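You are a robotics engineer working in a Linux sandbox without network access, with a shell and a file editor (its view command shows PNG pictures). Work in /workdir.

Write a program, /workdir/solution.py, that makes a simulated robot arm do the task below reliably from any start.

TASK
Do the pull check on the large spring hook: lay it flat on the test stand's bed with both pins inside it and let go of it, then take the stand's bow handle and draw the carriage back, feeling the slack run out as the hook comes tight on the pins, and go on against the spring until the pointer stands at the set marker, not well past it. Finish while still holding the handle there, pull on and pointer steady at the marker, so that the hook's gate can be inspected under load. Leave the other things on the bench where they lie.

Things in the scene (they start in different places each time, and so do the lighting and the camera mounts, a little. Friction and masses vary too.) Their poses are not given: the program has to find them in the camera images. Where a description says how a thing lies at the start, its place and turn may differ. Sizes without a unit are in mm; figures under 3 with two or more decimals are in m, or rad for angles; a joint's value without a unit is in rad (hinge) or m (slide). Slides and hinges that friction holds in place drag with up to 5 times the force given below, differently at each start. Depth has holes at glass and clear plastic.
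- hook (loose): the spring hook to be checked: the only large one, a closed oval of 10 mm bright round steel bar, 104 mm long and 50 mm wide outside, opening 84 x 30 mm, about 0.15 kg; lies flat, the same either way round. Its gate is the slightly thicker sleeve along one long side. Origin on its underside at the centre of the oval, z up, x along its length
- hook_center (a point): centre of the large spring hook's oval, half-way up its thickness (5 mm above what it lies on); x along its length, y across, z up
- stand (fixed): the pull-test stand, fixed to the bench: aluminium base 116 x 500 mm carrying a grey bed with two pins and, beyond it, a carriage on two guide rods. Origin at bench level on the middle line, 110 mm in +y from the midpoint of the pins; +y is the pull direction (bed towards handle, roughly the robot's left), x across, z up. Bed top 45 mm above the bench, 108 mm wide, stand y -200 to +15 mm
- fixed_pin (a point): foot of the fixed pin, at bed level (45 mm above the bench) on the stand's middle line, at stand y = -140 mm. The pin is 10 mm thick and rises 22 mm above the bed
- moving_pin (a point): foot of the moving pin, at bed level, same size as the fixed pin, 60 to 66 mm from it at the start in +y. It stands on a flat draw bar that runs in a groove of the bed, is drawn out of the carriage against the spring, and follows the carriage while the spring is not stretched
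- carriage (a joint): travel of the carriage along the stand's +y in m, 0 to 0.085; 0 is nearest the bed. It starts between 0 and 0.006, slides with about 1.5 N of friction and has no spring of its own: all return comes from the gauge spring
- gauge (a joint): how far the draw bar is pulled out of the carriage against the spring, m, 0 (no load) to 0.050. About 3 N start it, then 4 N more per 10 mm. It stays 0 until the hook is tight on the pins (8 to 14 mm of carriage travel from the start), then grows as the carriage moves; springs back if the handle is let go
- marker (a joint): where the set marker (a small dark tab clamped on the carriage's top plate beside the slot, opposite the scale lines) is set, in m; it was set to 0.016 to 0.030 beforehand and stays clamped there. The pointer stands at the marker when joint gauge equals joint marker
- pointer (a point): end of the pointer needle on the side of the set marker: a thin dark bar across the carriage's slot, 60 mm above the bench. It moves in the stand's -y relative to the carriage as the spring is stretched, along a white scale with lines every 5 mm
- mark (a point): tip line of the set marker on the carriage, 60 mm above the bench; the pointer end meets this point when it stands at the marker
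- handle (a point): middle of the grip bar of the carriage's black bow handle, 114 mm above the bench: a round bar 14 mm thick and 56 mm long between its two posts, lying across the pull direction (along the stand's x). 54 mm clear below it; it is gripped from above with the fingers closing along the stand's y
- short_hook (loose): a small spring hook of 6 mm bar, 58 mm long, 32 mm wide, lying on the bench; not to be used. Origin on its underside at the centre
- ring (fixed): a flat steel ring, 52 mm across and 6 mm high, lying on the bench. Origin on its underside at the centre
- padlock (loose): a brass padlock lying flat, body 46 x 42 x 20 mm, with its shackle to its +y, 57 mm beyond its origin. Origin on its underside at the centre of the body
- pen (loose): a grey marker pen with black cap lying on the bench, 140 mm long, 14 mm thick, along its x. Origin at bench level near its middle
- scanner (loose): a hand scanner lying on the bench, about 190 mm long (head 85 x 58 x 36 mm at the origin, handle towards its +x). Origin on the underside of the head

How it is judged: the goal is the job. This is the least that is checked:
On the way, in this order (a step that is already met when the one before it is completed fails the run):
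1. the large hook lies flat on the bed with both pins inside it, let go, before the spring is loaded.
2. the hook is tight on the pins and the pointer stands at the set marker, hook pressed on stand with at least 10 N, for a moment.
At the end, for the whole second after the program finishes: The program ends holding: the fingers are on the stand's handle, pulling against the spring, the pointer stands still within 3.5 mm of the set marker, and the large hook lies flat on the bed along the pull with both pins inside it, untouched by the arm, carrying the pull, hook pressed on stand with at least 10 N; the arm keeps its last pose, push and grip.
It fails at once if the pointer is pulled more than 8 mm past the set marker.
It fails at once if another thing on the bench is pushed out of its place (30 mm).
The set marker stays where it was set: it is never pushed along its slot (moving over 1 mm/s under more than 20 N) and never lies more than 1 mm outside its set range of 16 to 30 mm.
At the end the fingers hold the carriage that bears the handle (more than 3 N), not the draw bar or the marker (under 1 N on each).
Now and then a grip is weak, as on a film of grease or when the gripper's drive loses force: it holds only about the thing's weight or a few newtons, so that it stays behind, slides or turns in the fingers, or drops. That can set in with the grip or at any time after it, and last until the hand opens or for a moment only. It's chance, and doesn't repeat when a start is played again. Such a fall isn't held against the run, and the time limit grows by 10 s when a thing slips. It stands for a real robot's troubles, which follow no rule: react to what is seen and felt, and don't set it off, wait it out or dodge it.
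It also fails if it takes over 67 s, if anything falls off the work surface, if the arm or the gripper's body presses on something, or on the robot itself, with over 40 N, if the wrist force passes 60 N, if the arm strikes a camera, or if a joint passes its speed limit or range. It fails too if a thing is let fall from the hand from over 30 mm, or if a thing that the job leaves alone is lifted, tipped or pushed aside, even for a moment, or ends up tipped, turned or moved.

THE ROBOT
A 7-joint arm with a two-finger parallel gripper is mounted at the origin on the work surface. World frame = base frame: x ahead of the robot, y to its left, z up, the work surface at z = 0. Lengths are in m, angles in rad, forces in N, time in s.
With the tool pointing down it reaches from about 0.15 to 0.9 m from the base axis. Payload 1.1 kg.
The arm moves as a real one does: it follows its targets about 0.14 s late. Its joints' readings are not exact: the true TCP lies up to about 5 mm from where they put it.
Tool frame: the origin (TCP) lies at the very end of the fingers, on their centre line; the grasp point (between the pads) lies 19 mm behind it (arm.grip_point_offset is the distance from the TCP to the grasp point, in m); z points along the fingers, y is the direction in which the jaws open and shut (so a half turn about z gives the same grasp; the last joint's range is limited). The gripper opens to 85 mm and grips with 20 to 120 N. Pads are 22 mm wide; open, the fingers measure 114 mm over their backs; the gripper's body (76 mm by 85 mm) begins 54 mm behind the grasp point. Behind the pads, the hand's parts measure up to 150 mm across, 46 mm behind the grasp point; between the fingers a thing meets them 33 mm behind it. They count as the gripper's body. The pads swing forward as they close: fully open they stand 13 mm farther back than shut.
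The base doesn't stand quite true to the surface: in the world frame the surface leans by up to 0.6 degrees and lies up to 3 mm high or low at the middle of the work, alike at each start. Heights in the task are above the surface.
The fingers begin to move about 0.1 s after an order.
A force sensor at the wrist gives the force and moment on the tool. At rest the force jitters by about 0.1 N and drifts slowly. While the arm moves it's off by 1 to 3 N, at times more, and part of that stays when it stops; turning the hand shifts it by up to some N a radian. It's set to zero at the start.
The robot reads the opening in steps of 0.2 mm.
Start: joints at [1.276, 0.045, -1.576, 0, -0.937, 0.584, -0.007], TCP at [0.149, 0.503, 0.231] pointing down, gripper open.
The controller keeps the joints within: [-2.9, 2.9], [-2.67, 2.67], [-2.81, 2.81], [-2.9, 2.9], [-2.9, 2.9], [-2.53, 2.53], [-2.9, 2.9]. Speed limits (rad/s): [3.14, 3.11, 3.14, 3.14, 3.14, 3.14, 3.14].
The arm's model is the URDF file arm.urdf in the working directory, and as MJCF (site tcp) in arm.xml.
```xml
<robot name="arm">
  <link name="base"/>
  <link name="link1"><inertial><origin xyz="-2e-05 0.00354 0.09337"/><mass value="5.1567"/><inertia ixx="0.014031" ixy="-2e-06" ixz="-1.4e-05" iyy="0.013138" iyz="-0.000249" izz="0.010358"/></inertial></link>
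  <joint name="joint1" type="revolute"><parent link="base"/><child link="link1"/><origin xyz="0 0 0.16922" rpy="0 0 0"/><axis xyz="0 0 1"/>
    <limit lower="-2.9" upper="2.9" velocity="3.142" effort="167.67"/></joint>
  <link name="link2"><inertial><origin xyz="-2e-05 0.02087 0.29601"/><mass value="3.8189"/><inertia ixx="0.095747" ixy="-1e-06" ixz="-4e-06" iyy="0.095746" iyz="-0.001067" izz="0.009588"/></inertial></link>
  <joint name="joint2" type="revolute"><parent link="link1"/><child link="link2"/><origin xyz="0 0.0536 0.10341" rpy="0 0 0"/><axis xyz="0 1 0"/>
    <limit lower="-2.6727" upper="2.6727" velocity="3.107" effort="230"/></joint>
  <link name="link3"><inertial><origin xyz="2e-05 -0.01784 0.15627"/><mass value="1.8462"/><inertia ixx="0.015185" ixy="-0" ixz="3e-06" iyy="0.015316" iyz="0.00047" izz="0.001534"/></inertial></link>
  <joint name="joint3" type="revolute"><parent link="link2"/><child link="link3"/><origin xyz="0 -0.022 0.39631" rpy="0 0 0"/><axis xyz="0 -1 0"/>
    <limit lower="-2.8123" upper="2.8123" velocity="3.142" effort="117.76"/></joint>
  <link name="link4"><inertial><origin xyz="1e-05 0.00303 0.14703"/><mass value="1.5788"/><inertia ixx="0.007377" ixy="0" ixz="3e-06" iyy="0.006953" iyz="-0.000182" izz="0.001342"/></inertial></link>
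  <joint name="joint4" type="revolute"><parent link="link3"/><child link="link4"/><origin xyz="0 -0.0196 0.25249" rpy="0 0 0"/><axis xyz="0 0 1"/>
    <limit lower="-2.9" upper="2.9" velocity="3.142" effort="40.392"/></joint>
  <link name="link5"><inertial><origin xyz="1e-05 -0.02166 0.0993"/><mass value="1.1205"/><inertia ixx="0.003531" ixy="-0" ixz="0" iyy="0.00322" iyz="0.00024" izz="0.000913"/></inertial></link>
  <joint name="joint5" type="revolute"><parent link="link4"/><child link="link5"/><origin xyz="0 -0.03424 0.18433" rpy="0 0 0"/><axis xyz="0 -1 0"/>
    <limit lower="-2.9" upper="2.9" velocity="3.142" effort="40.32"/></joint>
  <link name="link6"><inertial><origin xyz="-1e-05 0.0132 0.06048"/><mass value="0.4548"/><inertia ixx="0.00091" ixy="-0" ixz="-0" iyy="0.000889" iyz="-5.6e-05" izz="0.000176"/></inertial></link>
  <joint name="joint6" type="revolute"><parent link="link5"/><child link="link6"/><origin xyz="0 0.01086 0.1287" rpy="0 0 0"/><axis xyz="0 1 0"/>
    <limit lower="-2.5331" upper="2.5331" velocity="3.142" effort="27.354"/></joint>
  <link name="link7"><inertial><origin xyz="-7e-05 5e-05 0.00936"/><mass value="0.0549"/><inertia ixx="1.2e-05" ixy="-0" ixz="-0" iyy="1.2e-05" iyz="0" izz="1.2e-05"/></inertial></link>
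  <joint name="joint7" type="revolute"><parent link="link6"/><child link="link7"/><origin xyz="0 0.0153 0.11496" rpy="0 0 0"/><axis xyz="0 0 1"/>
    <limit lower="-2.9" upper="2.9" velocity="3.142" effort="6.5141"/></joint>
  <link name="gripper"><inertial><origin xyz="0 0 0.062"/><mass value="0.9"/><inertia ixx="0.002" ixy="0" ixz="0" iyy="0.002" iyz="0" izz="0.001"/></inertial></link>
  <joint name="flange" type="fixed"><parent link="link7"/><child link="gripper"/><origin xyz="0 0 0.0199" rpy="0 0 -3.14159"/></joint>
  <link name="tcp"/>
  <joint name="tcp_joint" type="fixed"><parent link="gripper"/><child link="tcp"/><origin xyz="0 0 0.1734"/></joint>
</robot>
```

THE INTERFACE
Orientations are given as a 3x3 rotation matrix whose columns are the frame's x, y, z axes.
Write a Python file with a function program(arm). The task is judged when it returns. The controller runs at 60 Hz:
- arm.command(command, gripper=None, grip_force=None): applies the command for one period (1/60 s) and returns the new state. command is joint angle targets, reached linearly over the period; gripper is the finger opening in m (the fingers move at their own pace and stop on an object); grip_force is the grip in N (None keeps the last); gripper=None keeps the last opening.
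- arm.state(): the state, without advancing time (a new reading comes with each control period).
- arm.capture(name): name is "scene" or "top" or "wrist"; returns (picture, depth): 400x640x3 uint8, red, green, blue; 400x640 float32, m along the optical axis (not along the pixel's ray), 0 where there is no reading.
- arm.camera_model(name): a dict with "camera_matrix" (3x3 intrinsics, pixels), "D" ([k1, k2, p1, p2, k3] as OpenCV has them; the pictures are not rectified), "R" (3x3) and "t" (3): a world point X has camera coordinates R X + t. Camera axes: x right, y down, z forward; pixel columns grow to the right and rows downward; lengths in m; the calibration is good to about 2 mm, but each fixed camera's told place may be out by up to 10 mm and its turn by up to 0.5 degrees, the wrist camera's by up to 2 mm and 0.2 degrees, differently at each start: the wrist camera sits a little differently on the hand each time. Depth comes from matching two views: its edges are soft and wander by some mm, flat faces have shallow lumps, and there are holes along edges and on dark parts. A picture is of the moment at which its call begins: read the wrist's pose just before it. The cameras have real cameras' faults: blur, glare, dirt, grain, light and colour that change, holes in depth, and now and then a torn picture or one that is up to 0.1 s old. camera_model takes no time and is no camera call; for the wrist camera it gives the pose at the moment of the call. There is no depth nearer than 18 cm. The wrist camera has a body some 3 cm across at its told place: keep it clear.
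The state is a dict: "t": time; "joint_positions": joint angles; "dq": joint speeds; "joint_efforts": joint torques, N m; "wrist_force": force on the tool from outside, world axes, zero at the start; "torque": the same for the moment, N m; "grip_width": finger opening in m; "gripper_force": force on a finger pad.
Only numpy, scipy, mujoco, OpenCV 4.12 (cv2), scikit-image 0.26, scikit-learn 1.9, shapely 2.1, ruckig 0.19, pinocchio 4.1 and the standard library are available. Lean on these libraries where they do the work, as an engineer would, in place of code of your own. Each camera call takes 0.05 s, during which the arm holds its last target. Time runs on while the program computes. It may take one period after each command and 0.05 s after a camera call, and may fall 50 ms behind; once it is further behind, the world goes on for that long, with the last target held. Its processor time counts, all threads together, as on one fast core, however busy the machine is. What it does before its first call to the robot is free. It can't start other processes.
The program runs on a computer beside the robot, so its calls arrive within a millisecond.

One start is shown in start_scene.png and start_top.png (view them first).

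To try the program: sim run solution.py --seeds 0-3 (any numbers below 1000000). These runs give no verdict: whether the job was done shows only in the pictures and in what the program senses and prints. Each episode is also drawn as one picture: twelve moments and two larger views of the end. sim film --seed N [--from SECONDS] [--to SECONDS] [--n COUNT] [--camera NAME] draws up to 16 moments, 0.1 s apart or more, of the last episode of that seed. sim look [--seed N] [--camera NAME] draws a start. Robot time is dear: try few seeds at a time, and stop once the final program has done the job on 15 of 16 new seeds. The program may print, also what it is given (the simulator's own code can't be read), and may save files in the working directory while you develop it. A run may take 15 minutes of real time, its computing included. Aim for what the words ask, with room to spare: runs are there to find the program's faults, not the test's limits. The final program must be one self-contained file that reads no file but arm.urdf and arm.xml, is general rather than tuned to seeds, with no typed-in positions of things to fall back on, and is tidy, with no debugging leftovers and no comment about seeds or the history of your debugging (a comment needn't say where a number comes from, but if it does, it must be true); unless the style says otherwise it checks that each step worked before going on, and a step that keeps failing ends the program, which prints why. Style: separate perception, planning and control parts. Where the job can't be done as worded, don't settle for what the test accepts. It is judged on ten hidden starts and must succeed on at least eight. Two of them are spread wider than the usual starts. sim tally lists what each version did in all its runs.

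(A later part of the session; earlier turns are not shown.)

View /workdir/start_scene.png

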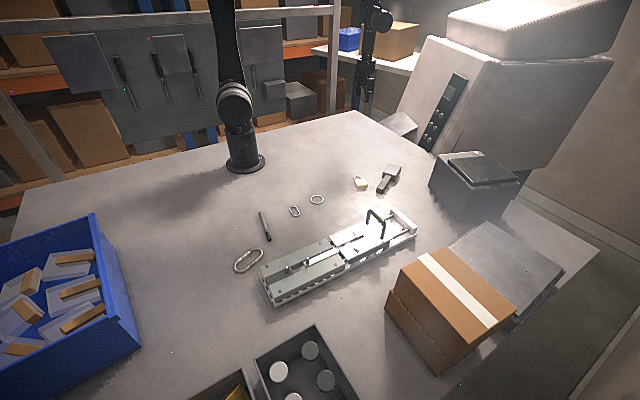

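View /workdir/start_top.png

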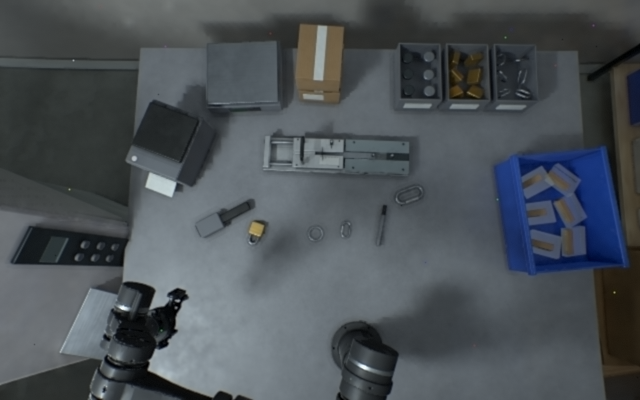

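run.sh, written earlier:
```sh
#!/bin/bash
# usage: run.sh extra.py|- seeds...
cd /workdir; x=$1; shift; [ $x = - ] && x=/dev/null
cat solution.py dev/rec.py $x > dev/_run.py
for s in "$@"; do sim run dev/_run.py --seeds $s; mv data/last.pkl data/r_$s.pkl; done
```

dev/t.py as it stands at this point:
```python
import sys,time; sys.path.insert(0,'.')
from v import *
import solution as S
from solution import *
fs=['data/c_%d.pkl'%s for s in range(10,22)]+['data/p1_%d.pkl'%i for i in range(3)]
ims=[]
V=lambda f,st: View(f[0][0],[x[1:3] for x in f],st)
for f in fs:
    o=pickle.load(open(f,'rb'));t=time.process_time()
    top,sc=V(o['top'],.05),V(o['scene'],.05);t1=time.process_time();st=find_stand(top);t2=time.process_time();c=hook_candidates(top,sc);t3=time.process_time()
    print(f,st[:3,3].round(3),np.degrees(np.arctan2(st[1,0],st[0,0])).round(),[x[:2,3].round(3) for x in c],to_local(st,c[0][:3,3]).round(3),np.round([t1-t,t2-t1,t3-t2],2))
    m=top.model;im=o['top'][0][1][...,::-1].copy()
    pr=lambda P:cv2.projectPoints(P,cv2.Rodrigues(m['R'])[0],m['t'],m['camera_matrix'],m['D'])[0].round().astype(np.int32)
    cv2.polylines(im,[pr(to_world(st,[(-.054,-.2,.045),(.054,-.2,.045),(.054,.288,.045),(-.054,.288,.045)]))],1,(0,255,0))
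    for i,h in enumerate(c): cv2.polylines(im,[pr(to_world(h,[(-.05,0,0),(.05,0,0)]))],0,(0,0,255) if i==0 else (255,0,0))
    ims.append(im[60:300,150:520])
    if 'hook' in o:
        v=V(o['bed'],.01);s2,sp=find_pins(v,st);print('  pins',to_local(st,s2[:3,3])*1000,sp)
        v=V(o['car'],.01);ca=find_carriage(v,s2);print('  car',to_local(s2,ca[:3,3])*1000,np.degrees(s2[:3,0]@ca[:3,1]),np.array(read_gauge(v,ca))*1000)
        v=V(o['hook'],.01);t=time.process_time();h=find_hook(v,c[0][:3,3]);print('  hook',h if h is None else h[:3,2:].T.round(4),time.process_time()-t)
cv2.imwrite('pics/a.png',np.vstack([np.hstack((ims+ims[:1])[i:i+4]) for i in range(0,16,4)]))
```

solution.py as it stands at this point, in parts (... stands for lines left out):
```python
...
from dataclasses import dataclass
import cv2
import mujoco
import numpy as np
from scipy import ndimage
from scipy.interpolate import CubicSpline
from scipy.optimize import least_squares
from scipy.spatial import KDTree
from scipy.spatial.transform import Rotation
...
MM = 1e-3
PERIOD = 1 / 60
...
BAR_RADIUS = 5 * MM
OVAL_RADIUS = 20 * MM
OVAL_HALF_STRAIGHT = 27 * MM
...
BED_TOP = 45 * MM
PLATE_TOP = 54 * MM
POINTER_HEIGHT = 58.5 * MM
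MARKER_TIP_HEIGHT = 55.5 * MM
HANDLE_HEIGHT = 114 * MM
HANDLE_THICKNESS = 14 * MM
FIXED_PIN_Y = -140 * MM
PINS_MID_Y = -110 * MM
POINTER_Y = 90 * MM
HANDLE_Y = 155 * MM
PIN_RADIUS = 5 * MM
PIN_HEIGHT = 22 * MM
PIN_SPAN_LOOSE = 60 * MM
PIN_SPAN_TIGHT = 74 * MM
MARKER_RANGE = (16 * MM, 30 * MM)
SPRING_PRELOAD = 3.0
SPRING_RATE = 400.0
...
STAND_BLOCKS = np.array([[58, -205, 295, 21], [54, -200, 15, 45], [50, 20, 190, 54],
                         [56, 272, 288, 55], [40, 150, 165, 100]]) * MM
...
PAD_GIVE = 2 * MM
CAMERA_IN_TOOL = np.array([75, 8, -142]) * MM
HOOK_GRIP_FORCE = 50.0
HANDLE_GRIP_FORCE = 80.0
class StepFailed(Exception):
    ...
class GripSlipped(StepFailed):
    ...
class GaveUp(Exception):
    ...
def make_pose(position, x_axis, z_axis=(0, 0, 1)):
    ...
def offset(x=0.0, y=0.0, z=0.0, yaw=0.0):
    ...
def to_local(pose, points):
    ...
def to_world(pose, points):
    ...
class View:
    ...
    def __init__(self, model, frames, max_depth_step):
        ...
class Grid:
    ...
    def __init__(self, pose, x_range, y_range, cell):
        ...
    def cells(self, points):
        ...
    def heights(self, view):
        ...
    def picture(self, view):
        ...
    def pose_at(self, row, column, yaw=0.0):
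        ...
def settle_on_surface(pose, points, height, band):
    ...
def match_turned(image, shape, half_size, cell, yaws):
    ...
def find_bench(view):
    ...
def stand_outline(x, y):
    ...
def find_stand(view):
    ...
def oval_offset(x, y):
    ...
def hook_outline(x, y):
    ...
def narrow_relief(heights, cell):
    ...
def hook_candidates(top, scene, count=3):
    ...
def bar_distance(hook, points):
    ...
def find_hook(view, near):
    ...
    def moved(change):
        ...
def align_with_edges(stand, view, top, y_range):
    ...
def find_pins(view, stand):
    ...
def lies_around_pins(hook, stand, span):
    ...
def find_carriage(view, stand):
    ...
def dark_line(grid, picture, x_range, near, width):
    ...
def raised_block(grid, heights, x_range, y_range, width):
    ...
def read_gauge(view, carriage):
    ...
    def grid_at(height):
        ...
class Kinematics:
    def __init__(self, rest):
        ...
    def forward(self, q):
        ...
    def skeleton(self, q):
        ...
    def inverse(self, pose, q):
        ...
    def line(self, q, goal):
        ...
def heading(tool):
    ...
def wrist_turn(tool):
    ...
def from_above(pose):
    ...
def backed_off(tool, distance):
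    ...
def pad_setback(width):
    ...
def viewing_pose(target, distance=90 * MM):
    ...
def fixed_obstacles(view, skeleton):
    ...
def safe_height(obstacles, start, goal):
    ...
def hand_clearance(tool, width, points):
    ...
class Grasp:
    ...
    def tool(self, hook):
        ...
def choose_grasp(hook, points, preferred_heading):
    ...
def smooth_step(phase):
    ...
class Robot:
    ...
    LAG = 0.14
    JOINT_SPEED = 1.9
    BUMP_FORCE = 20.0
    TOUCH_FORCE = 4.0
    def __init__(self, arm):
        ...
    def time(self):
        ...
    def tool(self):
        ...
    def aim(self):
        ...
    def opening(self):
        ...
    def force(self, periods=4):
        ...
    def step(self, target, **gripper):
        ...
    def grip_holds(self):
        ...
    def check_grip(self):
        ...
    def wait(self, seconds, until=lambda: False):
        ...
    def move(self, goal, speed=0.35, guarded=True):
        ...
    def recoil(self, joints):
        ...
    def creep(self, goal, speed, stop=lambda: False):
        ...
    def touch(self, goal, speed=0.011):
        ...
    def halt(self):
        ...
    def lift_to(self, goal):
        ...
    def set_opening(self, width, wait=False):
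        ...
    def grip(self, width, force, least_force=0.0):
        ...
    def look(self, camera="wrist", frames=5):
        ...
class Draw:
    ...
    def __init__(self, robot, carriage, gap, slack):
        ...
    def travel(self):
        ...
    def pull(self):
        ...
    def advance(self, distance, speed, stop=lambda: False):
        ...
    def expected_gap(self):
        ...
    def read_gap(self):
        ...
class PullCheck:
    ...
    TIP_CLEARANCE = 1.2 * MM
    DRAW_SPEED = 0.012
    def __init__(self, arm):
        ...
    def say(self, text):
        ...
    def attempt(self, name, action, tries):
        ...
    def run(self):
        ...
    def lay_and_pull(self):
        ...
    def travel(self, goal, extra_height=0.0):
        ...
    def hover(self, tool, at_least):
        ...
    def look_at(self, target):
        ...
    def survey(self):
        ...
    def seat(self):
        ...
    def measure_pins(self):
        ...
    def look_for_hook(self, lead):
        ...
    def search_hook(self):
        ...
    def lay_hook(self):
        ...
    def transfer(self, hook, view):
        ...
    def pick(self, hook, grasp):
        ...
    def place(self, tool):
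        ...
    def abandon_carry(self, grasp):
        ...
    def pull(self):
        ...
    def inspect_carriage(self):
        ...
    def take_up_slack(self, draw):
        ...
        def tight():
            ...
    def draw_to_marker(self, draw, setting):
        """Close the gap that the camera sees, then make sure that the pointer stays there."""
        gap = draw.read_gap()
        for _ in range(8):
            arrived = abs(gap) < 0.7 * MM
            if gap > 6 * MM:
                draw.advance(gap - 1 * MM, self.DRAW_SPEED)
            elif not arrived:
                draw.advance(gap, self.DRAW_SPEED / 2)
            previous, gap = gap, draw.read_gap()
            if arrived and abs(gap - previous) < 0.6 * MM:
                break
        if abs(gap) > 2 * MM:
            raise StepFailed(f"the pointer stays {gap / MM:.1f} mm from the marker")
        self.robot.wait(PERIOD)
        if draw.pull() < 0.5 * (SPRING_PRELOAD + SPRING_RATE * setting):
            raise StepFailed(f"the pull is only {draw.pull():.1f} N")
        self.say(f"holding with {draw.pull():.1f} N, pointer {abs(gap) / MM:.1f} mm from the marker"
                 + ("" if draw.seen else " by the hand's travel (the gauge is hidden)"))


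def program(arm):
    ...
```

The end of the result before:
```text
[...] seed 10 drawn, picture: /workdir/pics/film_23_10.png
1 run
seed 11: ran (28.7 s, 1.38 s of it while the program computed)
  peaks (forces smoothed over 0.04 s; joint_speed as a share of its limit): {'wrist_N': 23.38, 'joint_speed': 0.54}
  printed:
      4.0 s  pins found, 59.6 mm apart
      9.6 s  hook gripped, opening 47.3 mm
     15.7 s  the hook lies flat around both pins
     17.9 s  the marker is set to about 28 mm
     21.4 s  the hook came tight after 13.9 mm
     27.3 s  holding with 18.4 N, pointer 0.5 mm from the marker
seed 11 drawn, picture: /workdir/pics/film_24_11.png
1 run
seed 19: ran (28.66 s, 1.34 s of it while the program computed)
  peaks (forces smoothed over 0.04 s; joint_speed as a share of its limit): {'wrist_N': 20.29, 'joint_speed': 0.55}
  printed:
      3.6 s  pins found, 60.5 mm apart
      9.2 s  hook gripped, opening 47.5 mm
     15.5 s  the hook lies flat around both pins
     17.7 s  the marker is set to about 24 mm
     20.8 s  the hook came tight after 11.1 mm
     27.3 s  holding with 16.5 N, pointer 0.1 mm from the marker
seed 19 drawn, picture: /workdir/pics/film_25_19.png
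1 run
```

```bash
cd /workdir; cat > dev/inj_t.py <<'E'

DROP=__DROP__;HANDLE=__HANDLE__;SHIFT=__SHIFT__
JOB=[]
_init=PullCheck.__init__
def _i(s,a): _init(s,a); JOB.append(s)
PullCheck.__init__=_i
_cmd=Rec.command;ST={'d':0,'h':0}
def command(s,q,**k):
    j=JOB[0];r=j.robot
    if r.held_width is not None and ST['d']==0 and DROP:
        p=to_local(j.seat(),r.tool[:3,3])
        if p[2]>0 and abs(p[1])<DROP*MM and abs(p[0])<.1: ST['d']=1;k['gripper']=r.opening+.012;print('INJECT drop',r.state['t'],p.round(3))
    elif 0<ST['d']<20:
        ST['d']+=1
        if ST['d']==20:k['gripper']=0.0
    if HANDLE and ST['h']==0 and r.held_width is not None and r.least_grip_force>0 and r.force()[1]<-HANDLE:
        ST['h']=1;k['gripper']=.07;print('INJECT handle',r.state['t'])
    return _cmd(s,q,**k)
Rec.command=command
_pick=PullCheck.pick
def pick(s,h,g):
    r=_pick(s,h,g)
    if not ST.get('s'): ST['s']=1; r=r@offset(x=SHIFT*MM)
    return r
PullCheck.pick=pick
E
inj(){ sed "s/__DROP__/$1/;s/__HANDLE__/$2/;s/__SHIFT__/$3/" dev/inj_t.py > dev/inj.py; dev/run.sh dev/inj.py $4; }
inj 75 13 0 13; inj 25 0 0 14; inj 0 14 9 15
```

```text
seed 13: ran (47.84 s, 2.09 s of it while the program computed)
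  peaks (forces smoothed over 0.04 s; joint_speed as a share of its limit): {'wrist_N': 21.57, 'joint_speed': 0.55}
  printed:
      3.8 s  pins found, 58.9 mm apart
      9.9 s  hook gripped, opening 47.3 mm
    INJECT drop 11.2583 [ 0.077 -0.072  0.04 ]
     13.0 s  laying the hook: the grip gave way
     17.8 s  hook gripped, opening 47.7 mm
     23.8 s  the hook lies flat around both pins
     25.9 s  the marker is set to about 29 mm
     29.5 s  the hook came tight after 14.4 mm
    INJECT handle 31.8167
     33.6 s  pulling: the grip gave way
     35.9 s  the hook lies flat around both pins
     38.1 s  the marker is set to about 29 mm
     41.4 s  the hook came tight after 8.7 mm
     46.4 s  holding with 18.7 N, pointer 0.5 mm from the marker
seed 13 drawn, picture: /workdir/pics/film_26_13.png
1 run
seed 14: ran (26.1 s, 1.27 s of it while the program computed)
  peaks (forces smoothed over 0.04 s; joint_speed as a share of its limit): {'wrist_N': 17.71, 'joint_speed': 0.55}
  printed:
      3.6 s  pins found, 63.0 mm apart
      9.4 s  hook gripped, opening 47.5 mm
    INJECT drop 11.1167 [ 0.007 -0.023  0.039]
     12.8 s  laying the hook: the grip gave way
     14.0 s  the hook lies flat around both pins
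     16.3 s  the marker is set to about 22 mm
     19.5 s  the hook came tight after 10.1 mm
     24.7 s  holding with 14.7 N, pointer 0.6 mm from the marker
seed 14 drawn, picture: /workdir/pics/film_27_14.png
1 run
seed 15: ran (41.8 s, 1.68 s of it while the program computed)
  peaks (forces smoothed over 0.04 s; joint_speed as a share of its limit): {'wrist_N': 18.55, 'joint_speed': 0.55}
  printed:
      3.6 s  pins found, 61.7 mm apart
      9.3 s  hook gripped, opening 47.5 mm
     12.3 s  the hook landed on a pin
     14.2 s  the hook landed on a pin
     19.6 s  the hook lies flat around both pins
     21.9 s  the marker is set to about 16 mm
     24.9 s  the hook came tight after 8.6 mm
    INJECT handle 26.6917
     28.3 s  pulling: the grip gave way
     30.5 s  the hook lies flat around both pins
     32.8 s  the marker is set to about 16 mm
     40.4 s  holding with 15.1 N, pointer 0.2 mm from the marker
seed 15 drawn, picture: /workdir/pics/film_28_15.png
1 run
```

```bash
cd /workdir; inj(){ sed "s/__DROP__/$1/;s/__HANDLE__/$2/;s/__SHIFT__/$3/" dev/inj_t.py > dev/inj.py; dev/run.sh dev/inj.py $4; }
inj 105 0 0 16; inj 130 0 0 17;  inj 90 0 0 18; dev/py "plot(15,10,41)
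ims=[]
for s in (13,14,16,17,18):
  c=[c for c in load(s)[1] if c[0]=='find_hook'][1:4]
  row=[]
  for n,g,a,r in c:
    im=g[0][3][0][...,::-1].astype(float);im=np.uint8(np.clip(im/np.percentile(im,99),0,1)**.7*255).copy();m=g[0][2]
    if r is not None:
      t=np.linspace(0,6.283,60);P=S.to_world(r,np.c_[.02*np.cos(t)+.027*np.sign(np.cos(t)),.02*np.sin(t),0*t])
      cv2.polylines(im,[cv2.projectPoints(P,cv2.Rodrigues(m['R'])[0],m['t'],m['camera_matrix'],m['D'])[0].round().astype(np.int32)],1,(0,0,255))
      cv2.putText(im,'%d tilt %.0f'%(s,np.degrees(np.arccos(r[2,2]))),(5,25),0,.8,(0,255,0),2)
    row.append(cv2.resize(im,(480,300)))
  ims.append(np.hstack(row+[row[0]*0]*(3-len(row))))
cv2.imwrite('pics/a.png',np.vstack(ims))"
```

View /workdir/pics/a.png

View /workdir/pics/b.png

```text
seed 16: ran (38.84 s, 1.57 s of it while the program computed)
  peaks (forces smoothed over 0.04 s; joint_speed as a share of its limit): {'wrist_N': 14.45, 'joint_speed': 0.56}
  printed:
      3.8 s  pins found, 62.7 mm apart
     10.7 s  hook gripped, opening 47.3 mm
    INJECT drop 12.4667 [ 0.099 -0.102  0.041]
     14.2 s  laying the hook: the grip gave way
     20.8 s  hook gripped, opening 47.3 mm
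     27.7 s  the hook lies flat around both pins
     29.9 s  the marker is set to about 15 mm
     33.0 s  the hook came tight after 9.9 mm
     37.5 s  holding with 11.5 N, pointer 0.5 mm from the marker
seed 16 drawn, picture: /workdir/pics/film_29_16.png
1 run
seed 17: ran (37.36 s, 1.62 s of it while the program computed)
  peaks (forces smoothed over 0.04 s; joint_speed as a share of its limit): {'wrist_N': 20.51, 'joint_speed': 0.55}
  printed:
      3.9 s  pins found, 60.5 mm apart
      9.7 s  hook gripped, opening 47.5 mm
    INJECT drop 11.0167 [ 0.074 -0.129  0.038]
     12.8 s  laying the hook: the grip gave way
     18.4 s  hook gripped, opening 7.1 mm
     24.3 s  the hook lies flat around both pins
     26.5 s  the marker is set to about 21 mm
     30.0 s  the hook came tight after 12.3 mm
     36.0 s  holding with 18.0 N, pointer 0.4 mm from the marker
seed 17 drawn, picture: /workdir/pics/film_30_17.png
1 run
seed 18: ran (36.52 s, 1.33 s of it while the program computed)
  peaks (forces smoothed over 0.04 s; joint_speed as a share of its limit): {'wrist_N': 21.2, 'joint_speed': 0.55}
  printed:
      3.6 s  pins found, 64.4 mm apart
      9.7 s  hook gripped, opening 47.5 mm
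    INJECT drop 11.2583 [ 0.083 -0.088  0.037]
     13.0 s  laying the hook: the grip gave way
     18.0 s  hook gripped, opening 47.1 mm
     23.6 s  the hook lies flat around both pins
     25.8 s  the marker is set to about 23 mm
     28.8 s  the hook came tight after 8.4 mm
     35.2 s  holding with 18.5 N, pointer 0.2 mm from the marker
seed 18 drawn, picture: /workdir/pics/film_31_18.png
1 run
```

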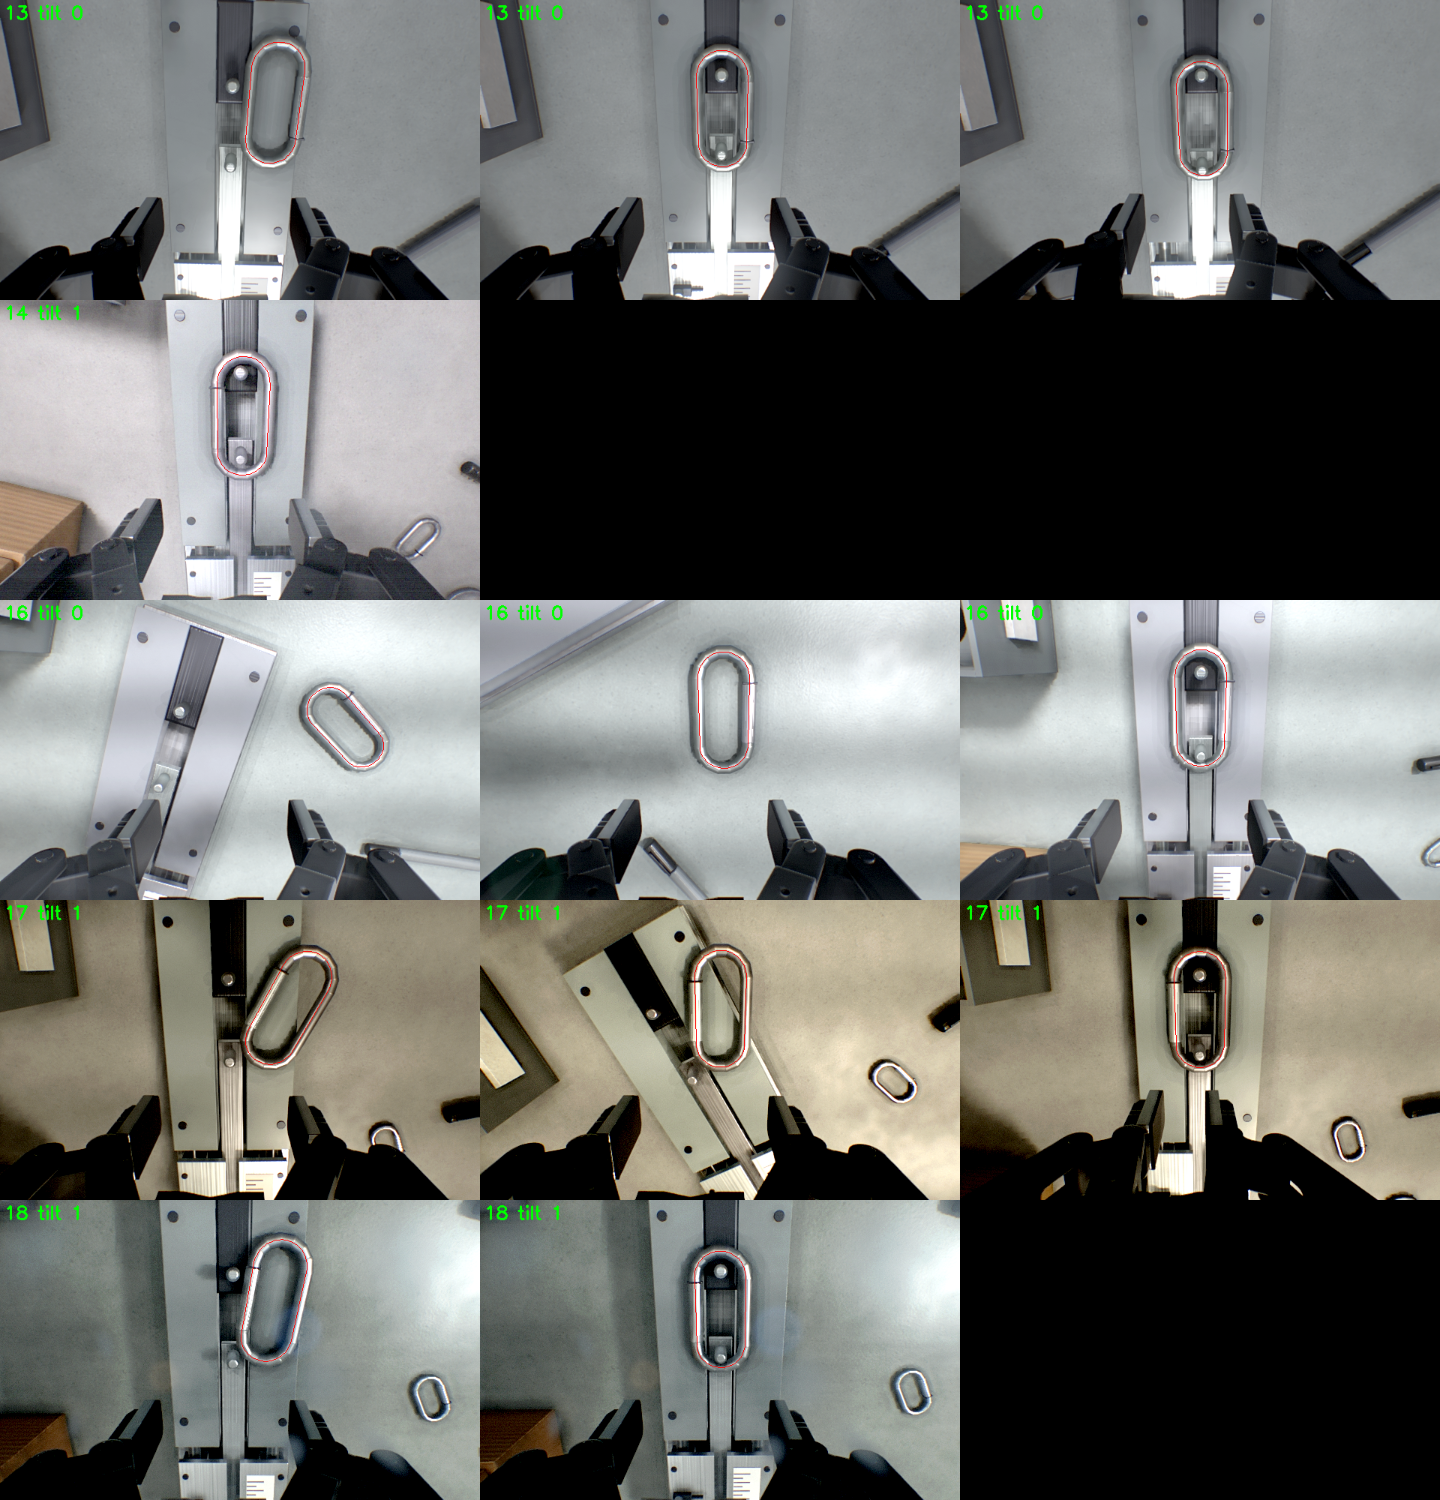

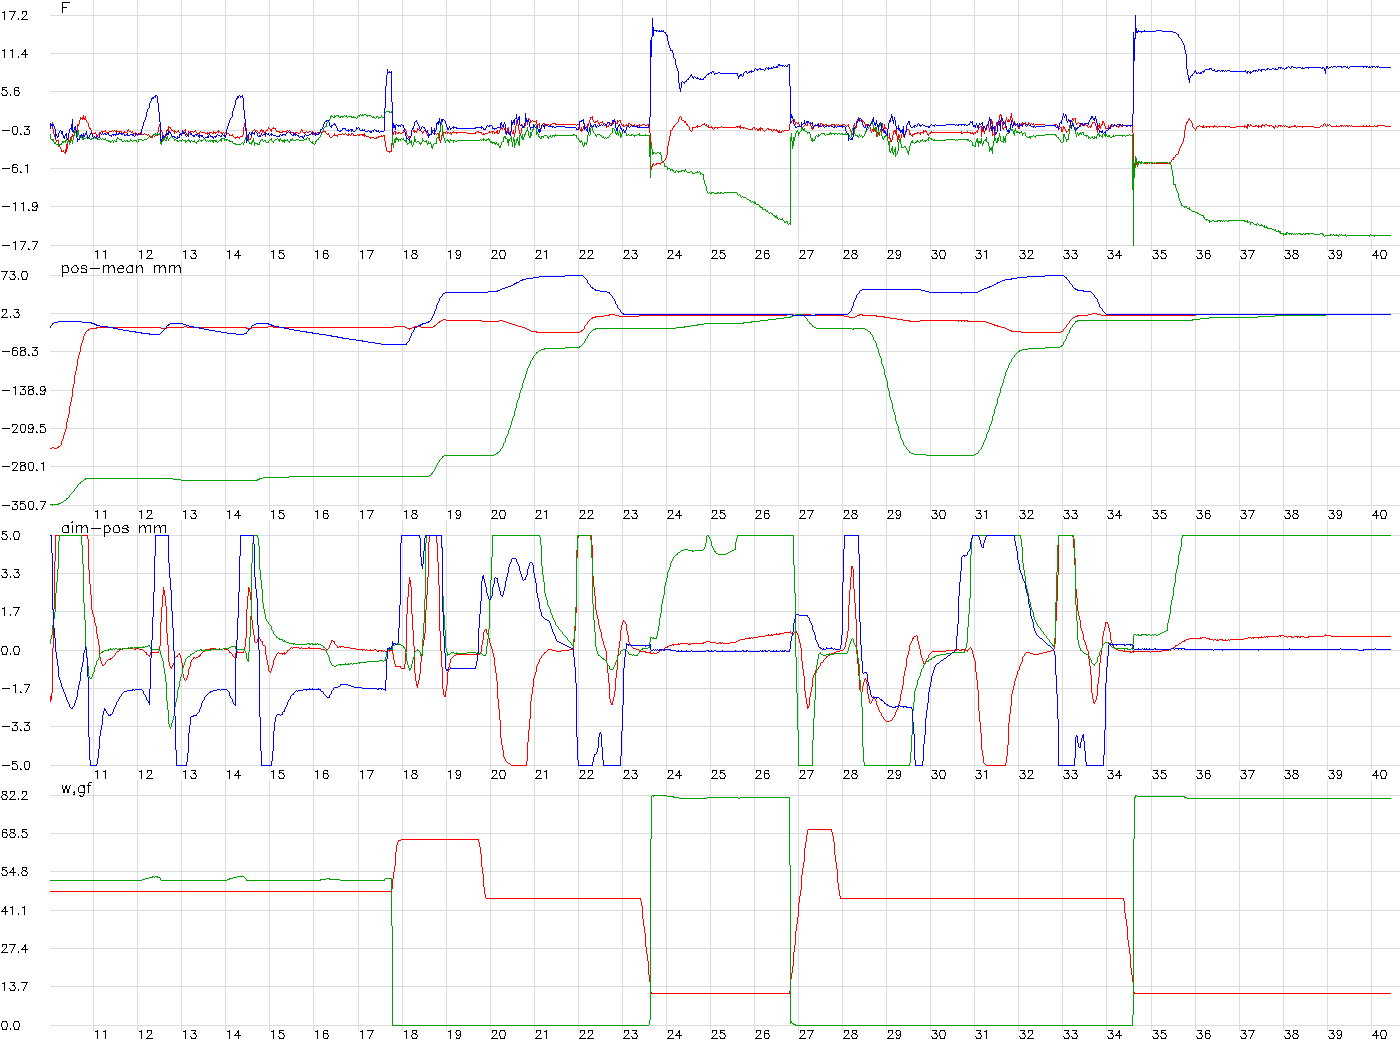

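```bash
cd /workdir; python3 - <<'E'
s=open('solution.py').read()
s=s.replace("arrived = abs(gap) < 0.7 * MM","# The arm gives under the load, so every stroke falls a little short.\n            arrived = -1 * MM < gap < 0.4 * MM")
s=s.replace("draw.advance(gap, self.DRAW_SPEED / 2)","draw.advance(gap + np.sign(gap) * 0.5 * MM, self.DRAW_SPEED / 2)")
open('solution.py','w').write(s)
E
cat > dev/inj2_t.py <<'E'

_place=PullCheck.place;ST={}
def place(s,tool):
    if ST: return _place(s,tool)
    ST[1]=1;r=s.robot;g=tool@offset(__X__*MM,__Y__*MM,yaw=__A__)
    r.move(offset(z=15*MM)@r.aim);s.travel(backed_off(g,24*MM));r.wait(.3);print('INJECT release')
PullCheck.place=place
E
cat >> dev/v.py <<'E'
def hooks(seeds,a0=1,n=3):
  import solution as S
  ims=[]
  for s in seeds:
    c=[c for c in load(s)[1] if c[0]=='find_hook'][a0:a0+n];row=[]
    for _,g,a,r in c:
      im=g[0][3][0][...,::-1].astype(float);im=np.uint8(np.clip(im/np.percentile(im,99),0,1)**.7*255).copy();m=g[0][2]
      if r is not None:
        t=np.linspace(0,6.283,60);P=S.to_world(r,np.c_[.02*np.cos(t)+.027*np.sign(np.cos(t)),.02*np.sin(t),0*t])
        cv2.polylines(im,[cv2.projectPoints(P,cv2.Rodrigues(m['R'])[0],m['t'],m['camera_matrix'],m['D'])[0].round().astype(np.int32)],1,(0,0,255))
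        cv2.putText(im,'%d tilt %.0f'%(s,np.degrees(np.arccos(r[2,2]))),(5,25),0,.8,(0,255,0),2)
      row.append(cv2.resize(im,(480,300)))
    ims.append(np.hstack(row+[row[0]*0]*(n-len(row))))
  cv2.imwrite('pics/a.png',np.vstack(ims))
E
inj(){ sed "s/__X__/$1/;s/__Y__/$2/;s/__A__/$3/" dev/inj2_t.py > dev/inj.py; dev/run.sh dev/inj.py $4; }
inj 16 0 0 30; inj 0 -17 0 31; inj 0 66 1.0 32; inj 0 64 0 33; dev/py "hooks([30,31,32,33])"
```

View /workdir/pics/a.png

```text
seed 30: ran (35.95 s, 1.5 s of it while the program computed)
  peaks (forces smoothed over 0.04 s; joint_speed as a share of its limit): {'wrist_N': 19.22, 'joint_speed': 0.54}
  printed:
      3.7 s  pins found, 63.7 mm apart
      9.0 s  hook gripped, opening 47.3 mm
    INJECT release
     12.7 s  laying the hook: the hook does not lie flat around both pins
     17.0 s  hook gripped, opening 47.1 mm
     22.6 s  the hook lies flat around both pins
     24.8 s  the marker is set to about 26 mm
     27.8 s  the hook came tight after 8.9 mm
     34.6 s  holding with 16.1 N, pointer 0.7 mm from the marker
seed 30 drawn, picture: /workdir/pics/film_32_30.png
1 run
seed 31: ran (36.31 s, 1.68 s of it while the program computed)
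  peaks (forces smoothed over 0.04 s; joint_speed as a share of its limit): {'wrist_N': 18.7, 'joint_speed': 0.55}
  printed:
      3.7 s  pins found, 62.9 mm apart
      9.8 s  hook gripped, opening 47.5 mm
    INJECT release
     14.1 s  laying the hook: the hook does not lie flat around both pins
     19.1 s  hook gripped, opening 7.3 mm
     25.0 s  the hook lies flat around both pins
     27.1 s  the marker is set to about 16 mm
     30.3 s  the hook came tight after 11.5 mm
     34.9 s  holding with 12.9 N, pointer 0.1 mm from the marker
seed 31 drawn, picture: /workdir/pics/film_33_31.png
1 run
seed 32: ran (39.83 s, 1.65 s of it while the program computed)
  peaks (forces smoothed over 0.04 s; joint_speed as a share of its limit): {'wrist_N': 23.25, 'joint_speed': 0.58}
  printed:
      3.8 s  pins found, 63.3 mm apart
      9.4 s  hook gripped, opening 47.3 mm
    INJECT release
     16.0 s  laying the hook: the hook does not lie flat around both pins
     20.7 s  hook gripped, opening 47.3 mm
     26.8 s  the hook lies flat around both pins
     29.1 s  the marker is set to about 30 mm
     32.3 s  the hook came tight after 9.0 mm
     38.4 s  holding with 21.6 N, pointer 0.2 mm from the marker
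seed 32 drawn, picture: /workdir/pics/film_34_32.png
1 run
seed 33: ran (36.83 s, 1.84 s of it while the program computed)
  peaks (forces smoothed over 0.04 s; joint_speed as a share of its limit): {'wrist_N': 19.39, 'joint_speed': 0.55}
  printed:
      3.9 s  pins found, 62.3 mm apart
      9.3 s  hook gripped, opening 47.5 mm
     11.2 s  laying the hook: the grip gave way
     17.7 s  hook gripped, opening 47.5 mm
     24.0 s  the hook lies flat around both pins
     26.1 s  the marker is set to about 20 mm
     29.3 s  the hook came tight after 10.6 mm
     35.5 s  holding with 17.1 N, pointer 0.4 mm from the marker
seed 33 drawn, picture: /workdir/pics/film_35_33.png
1 run
```

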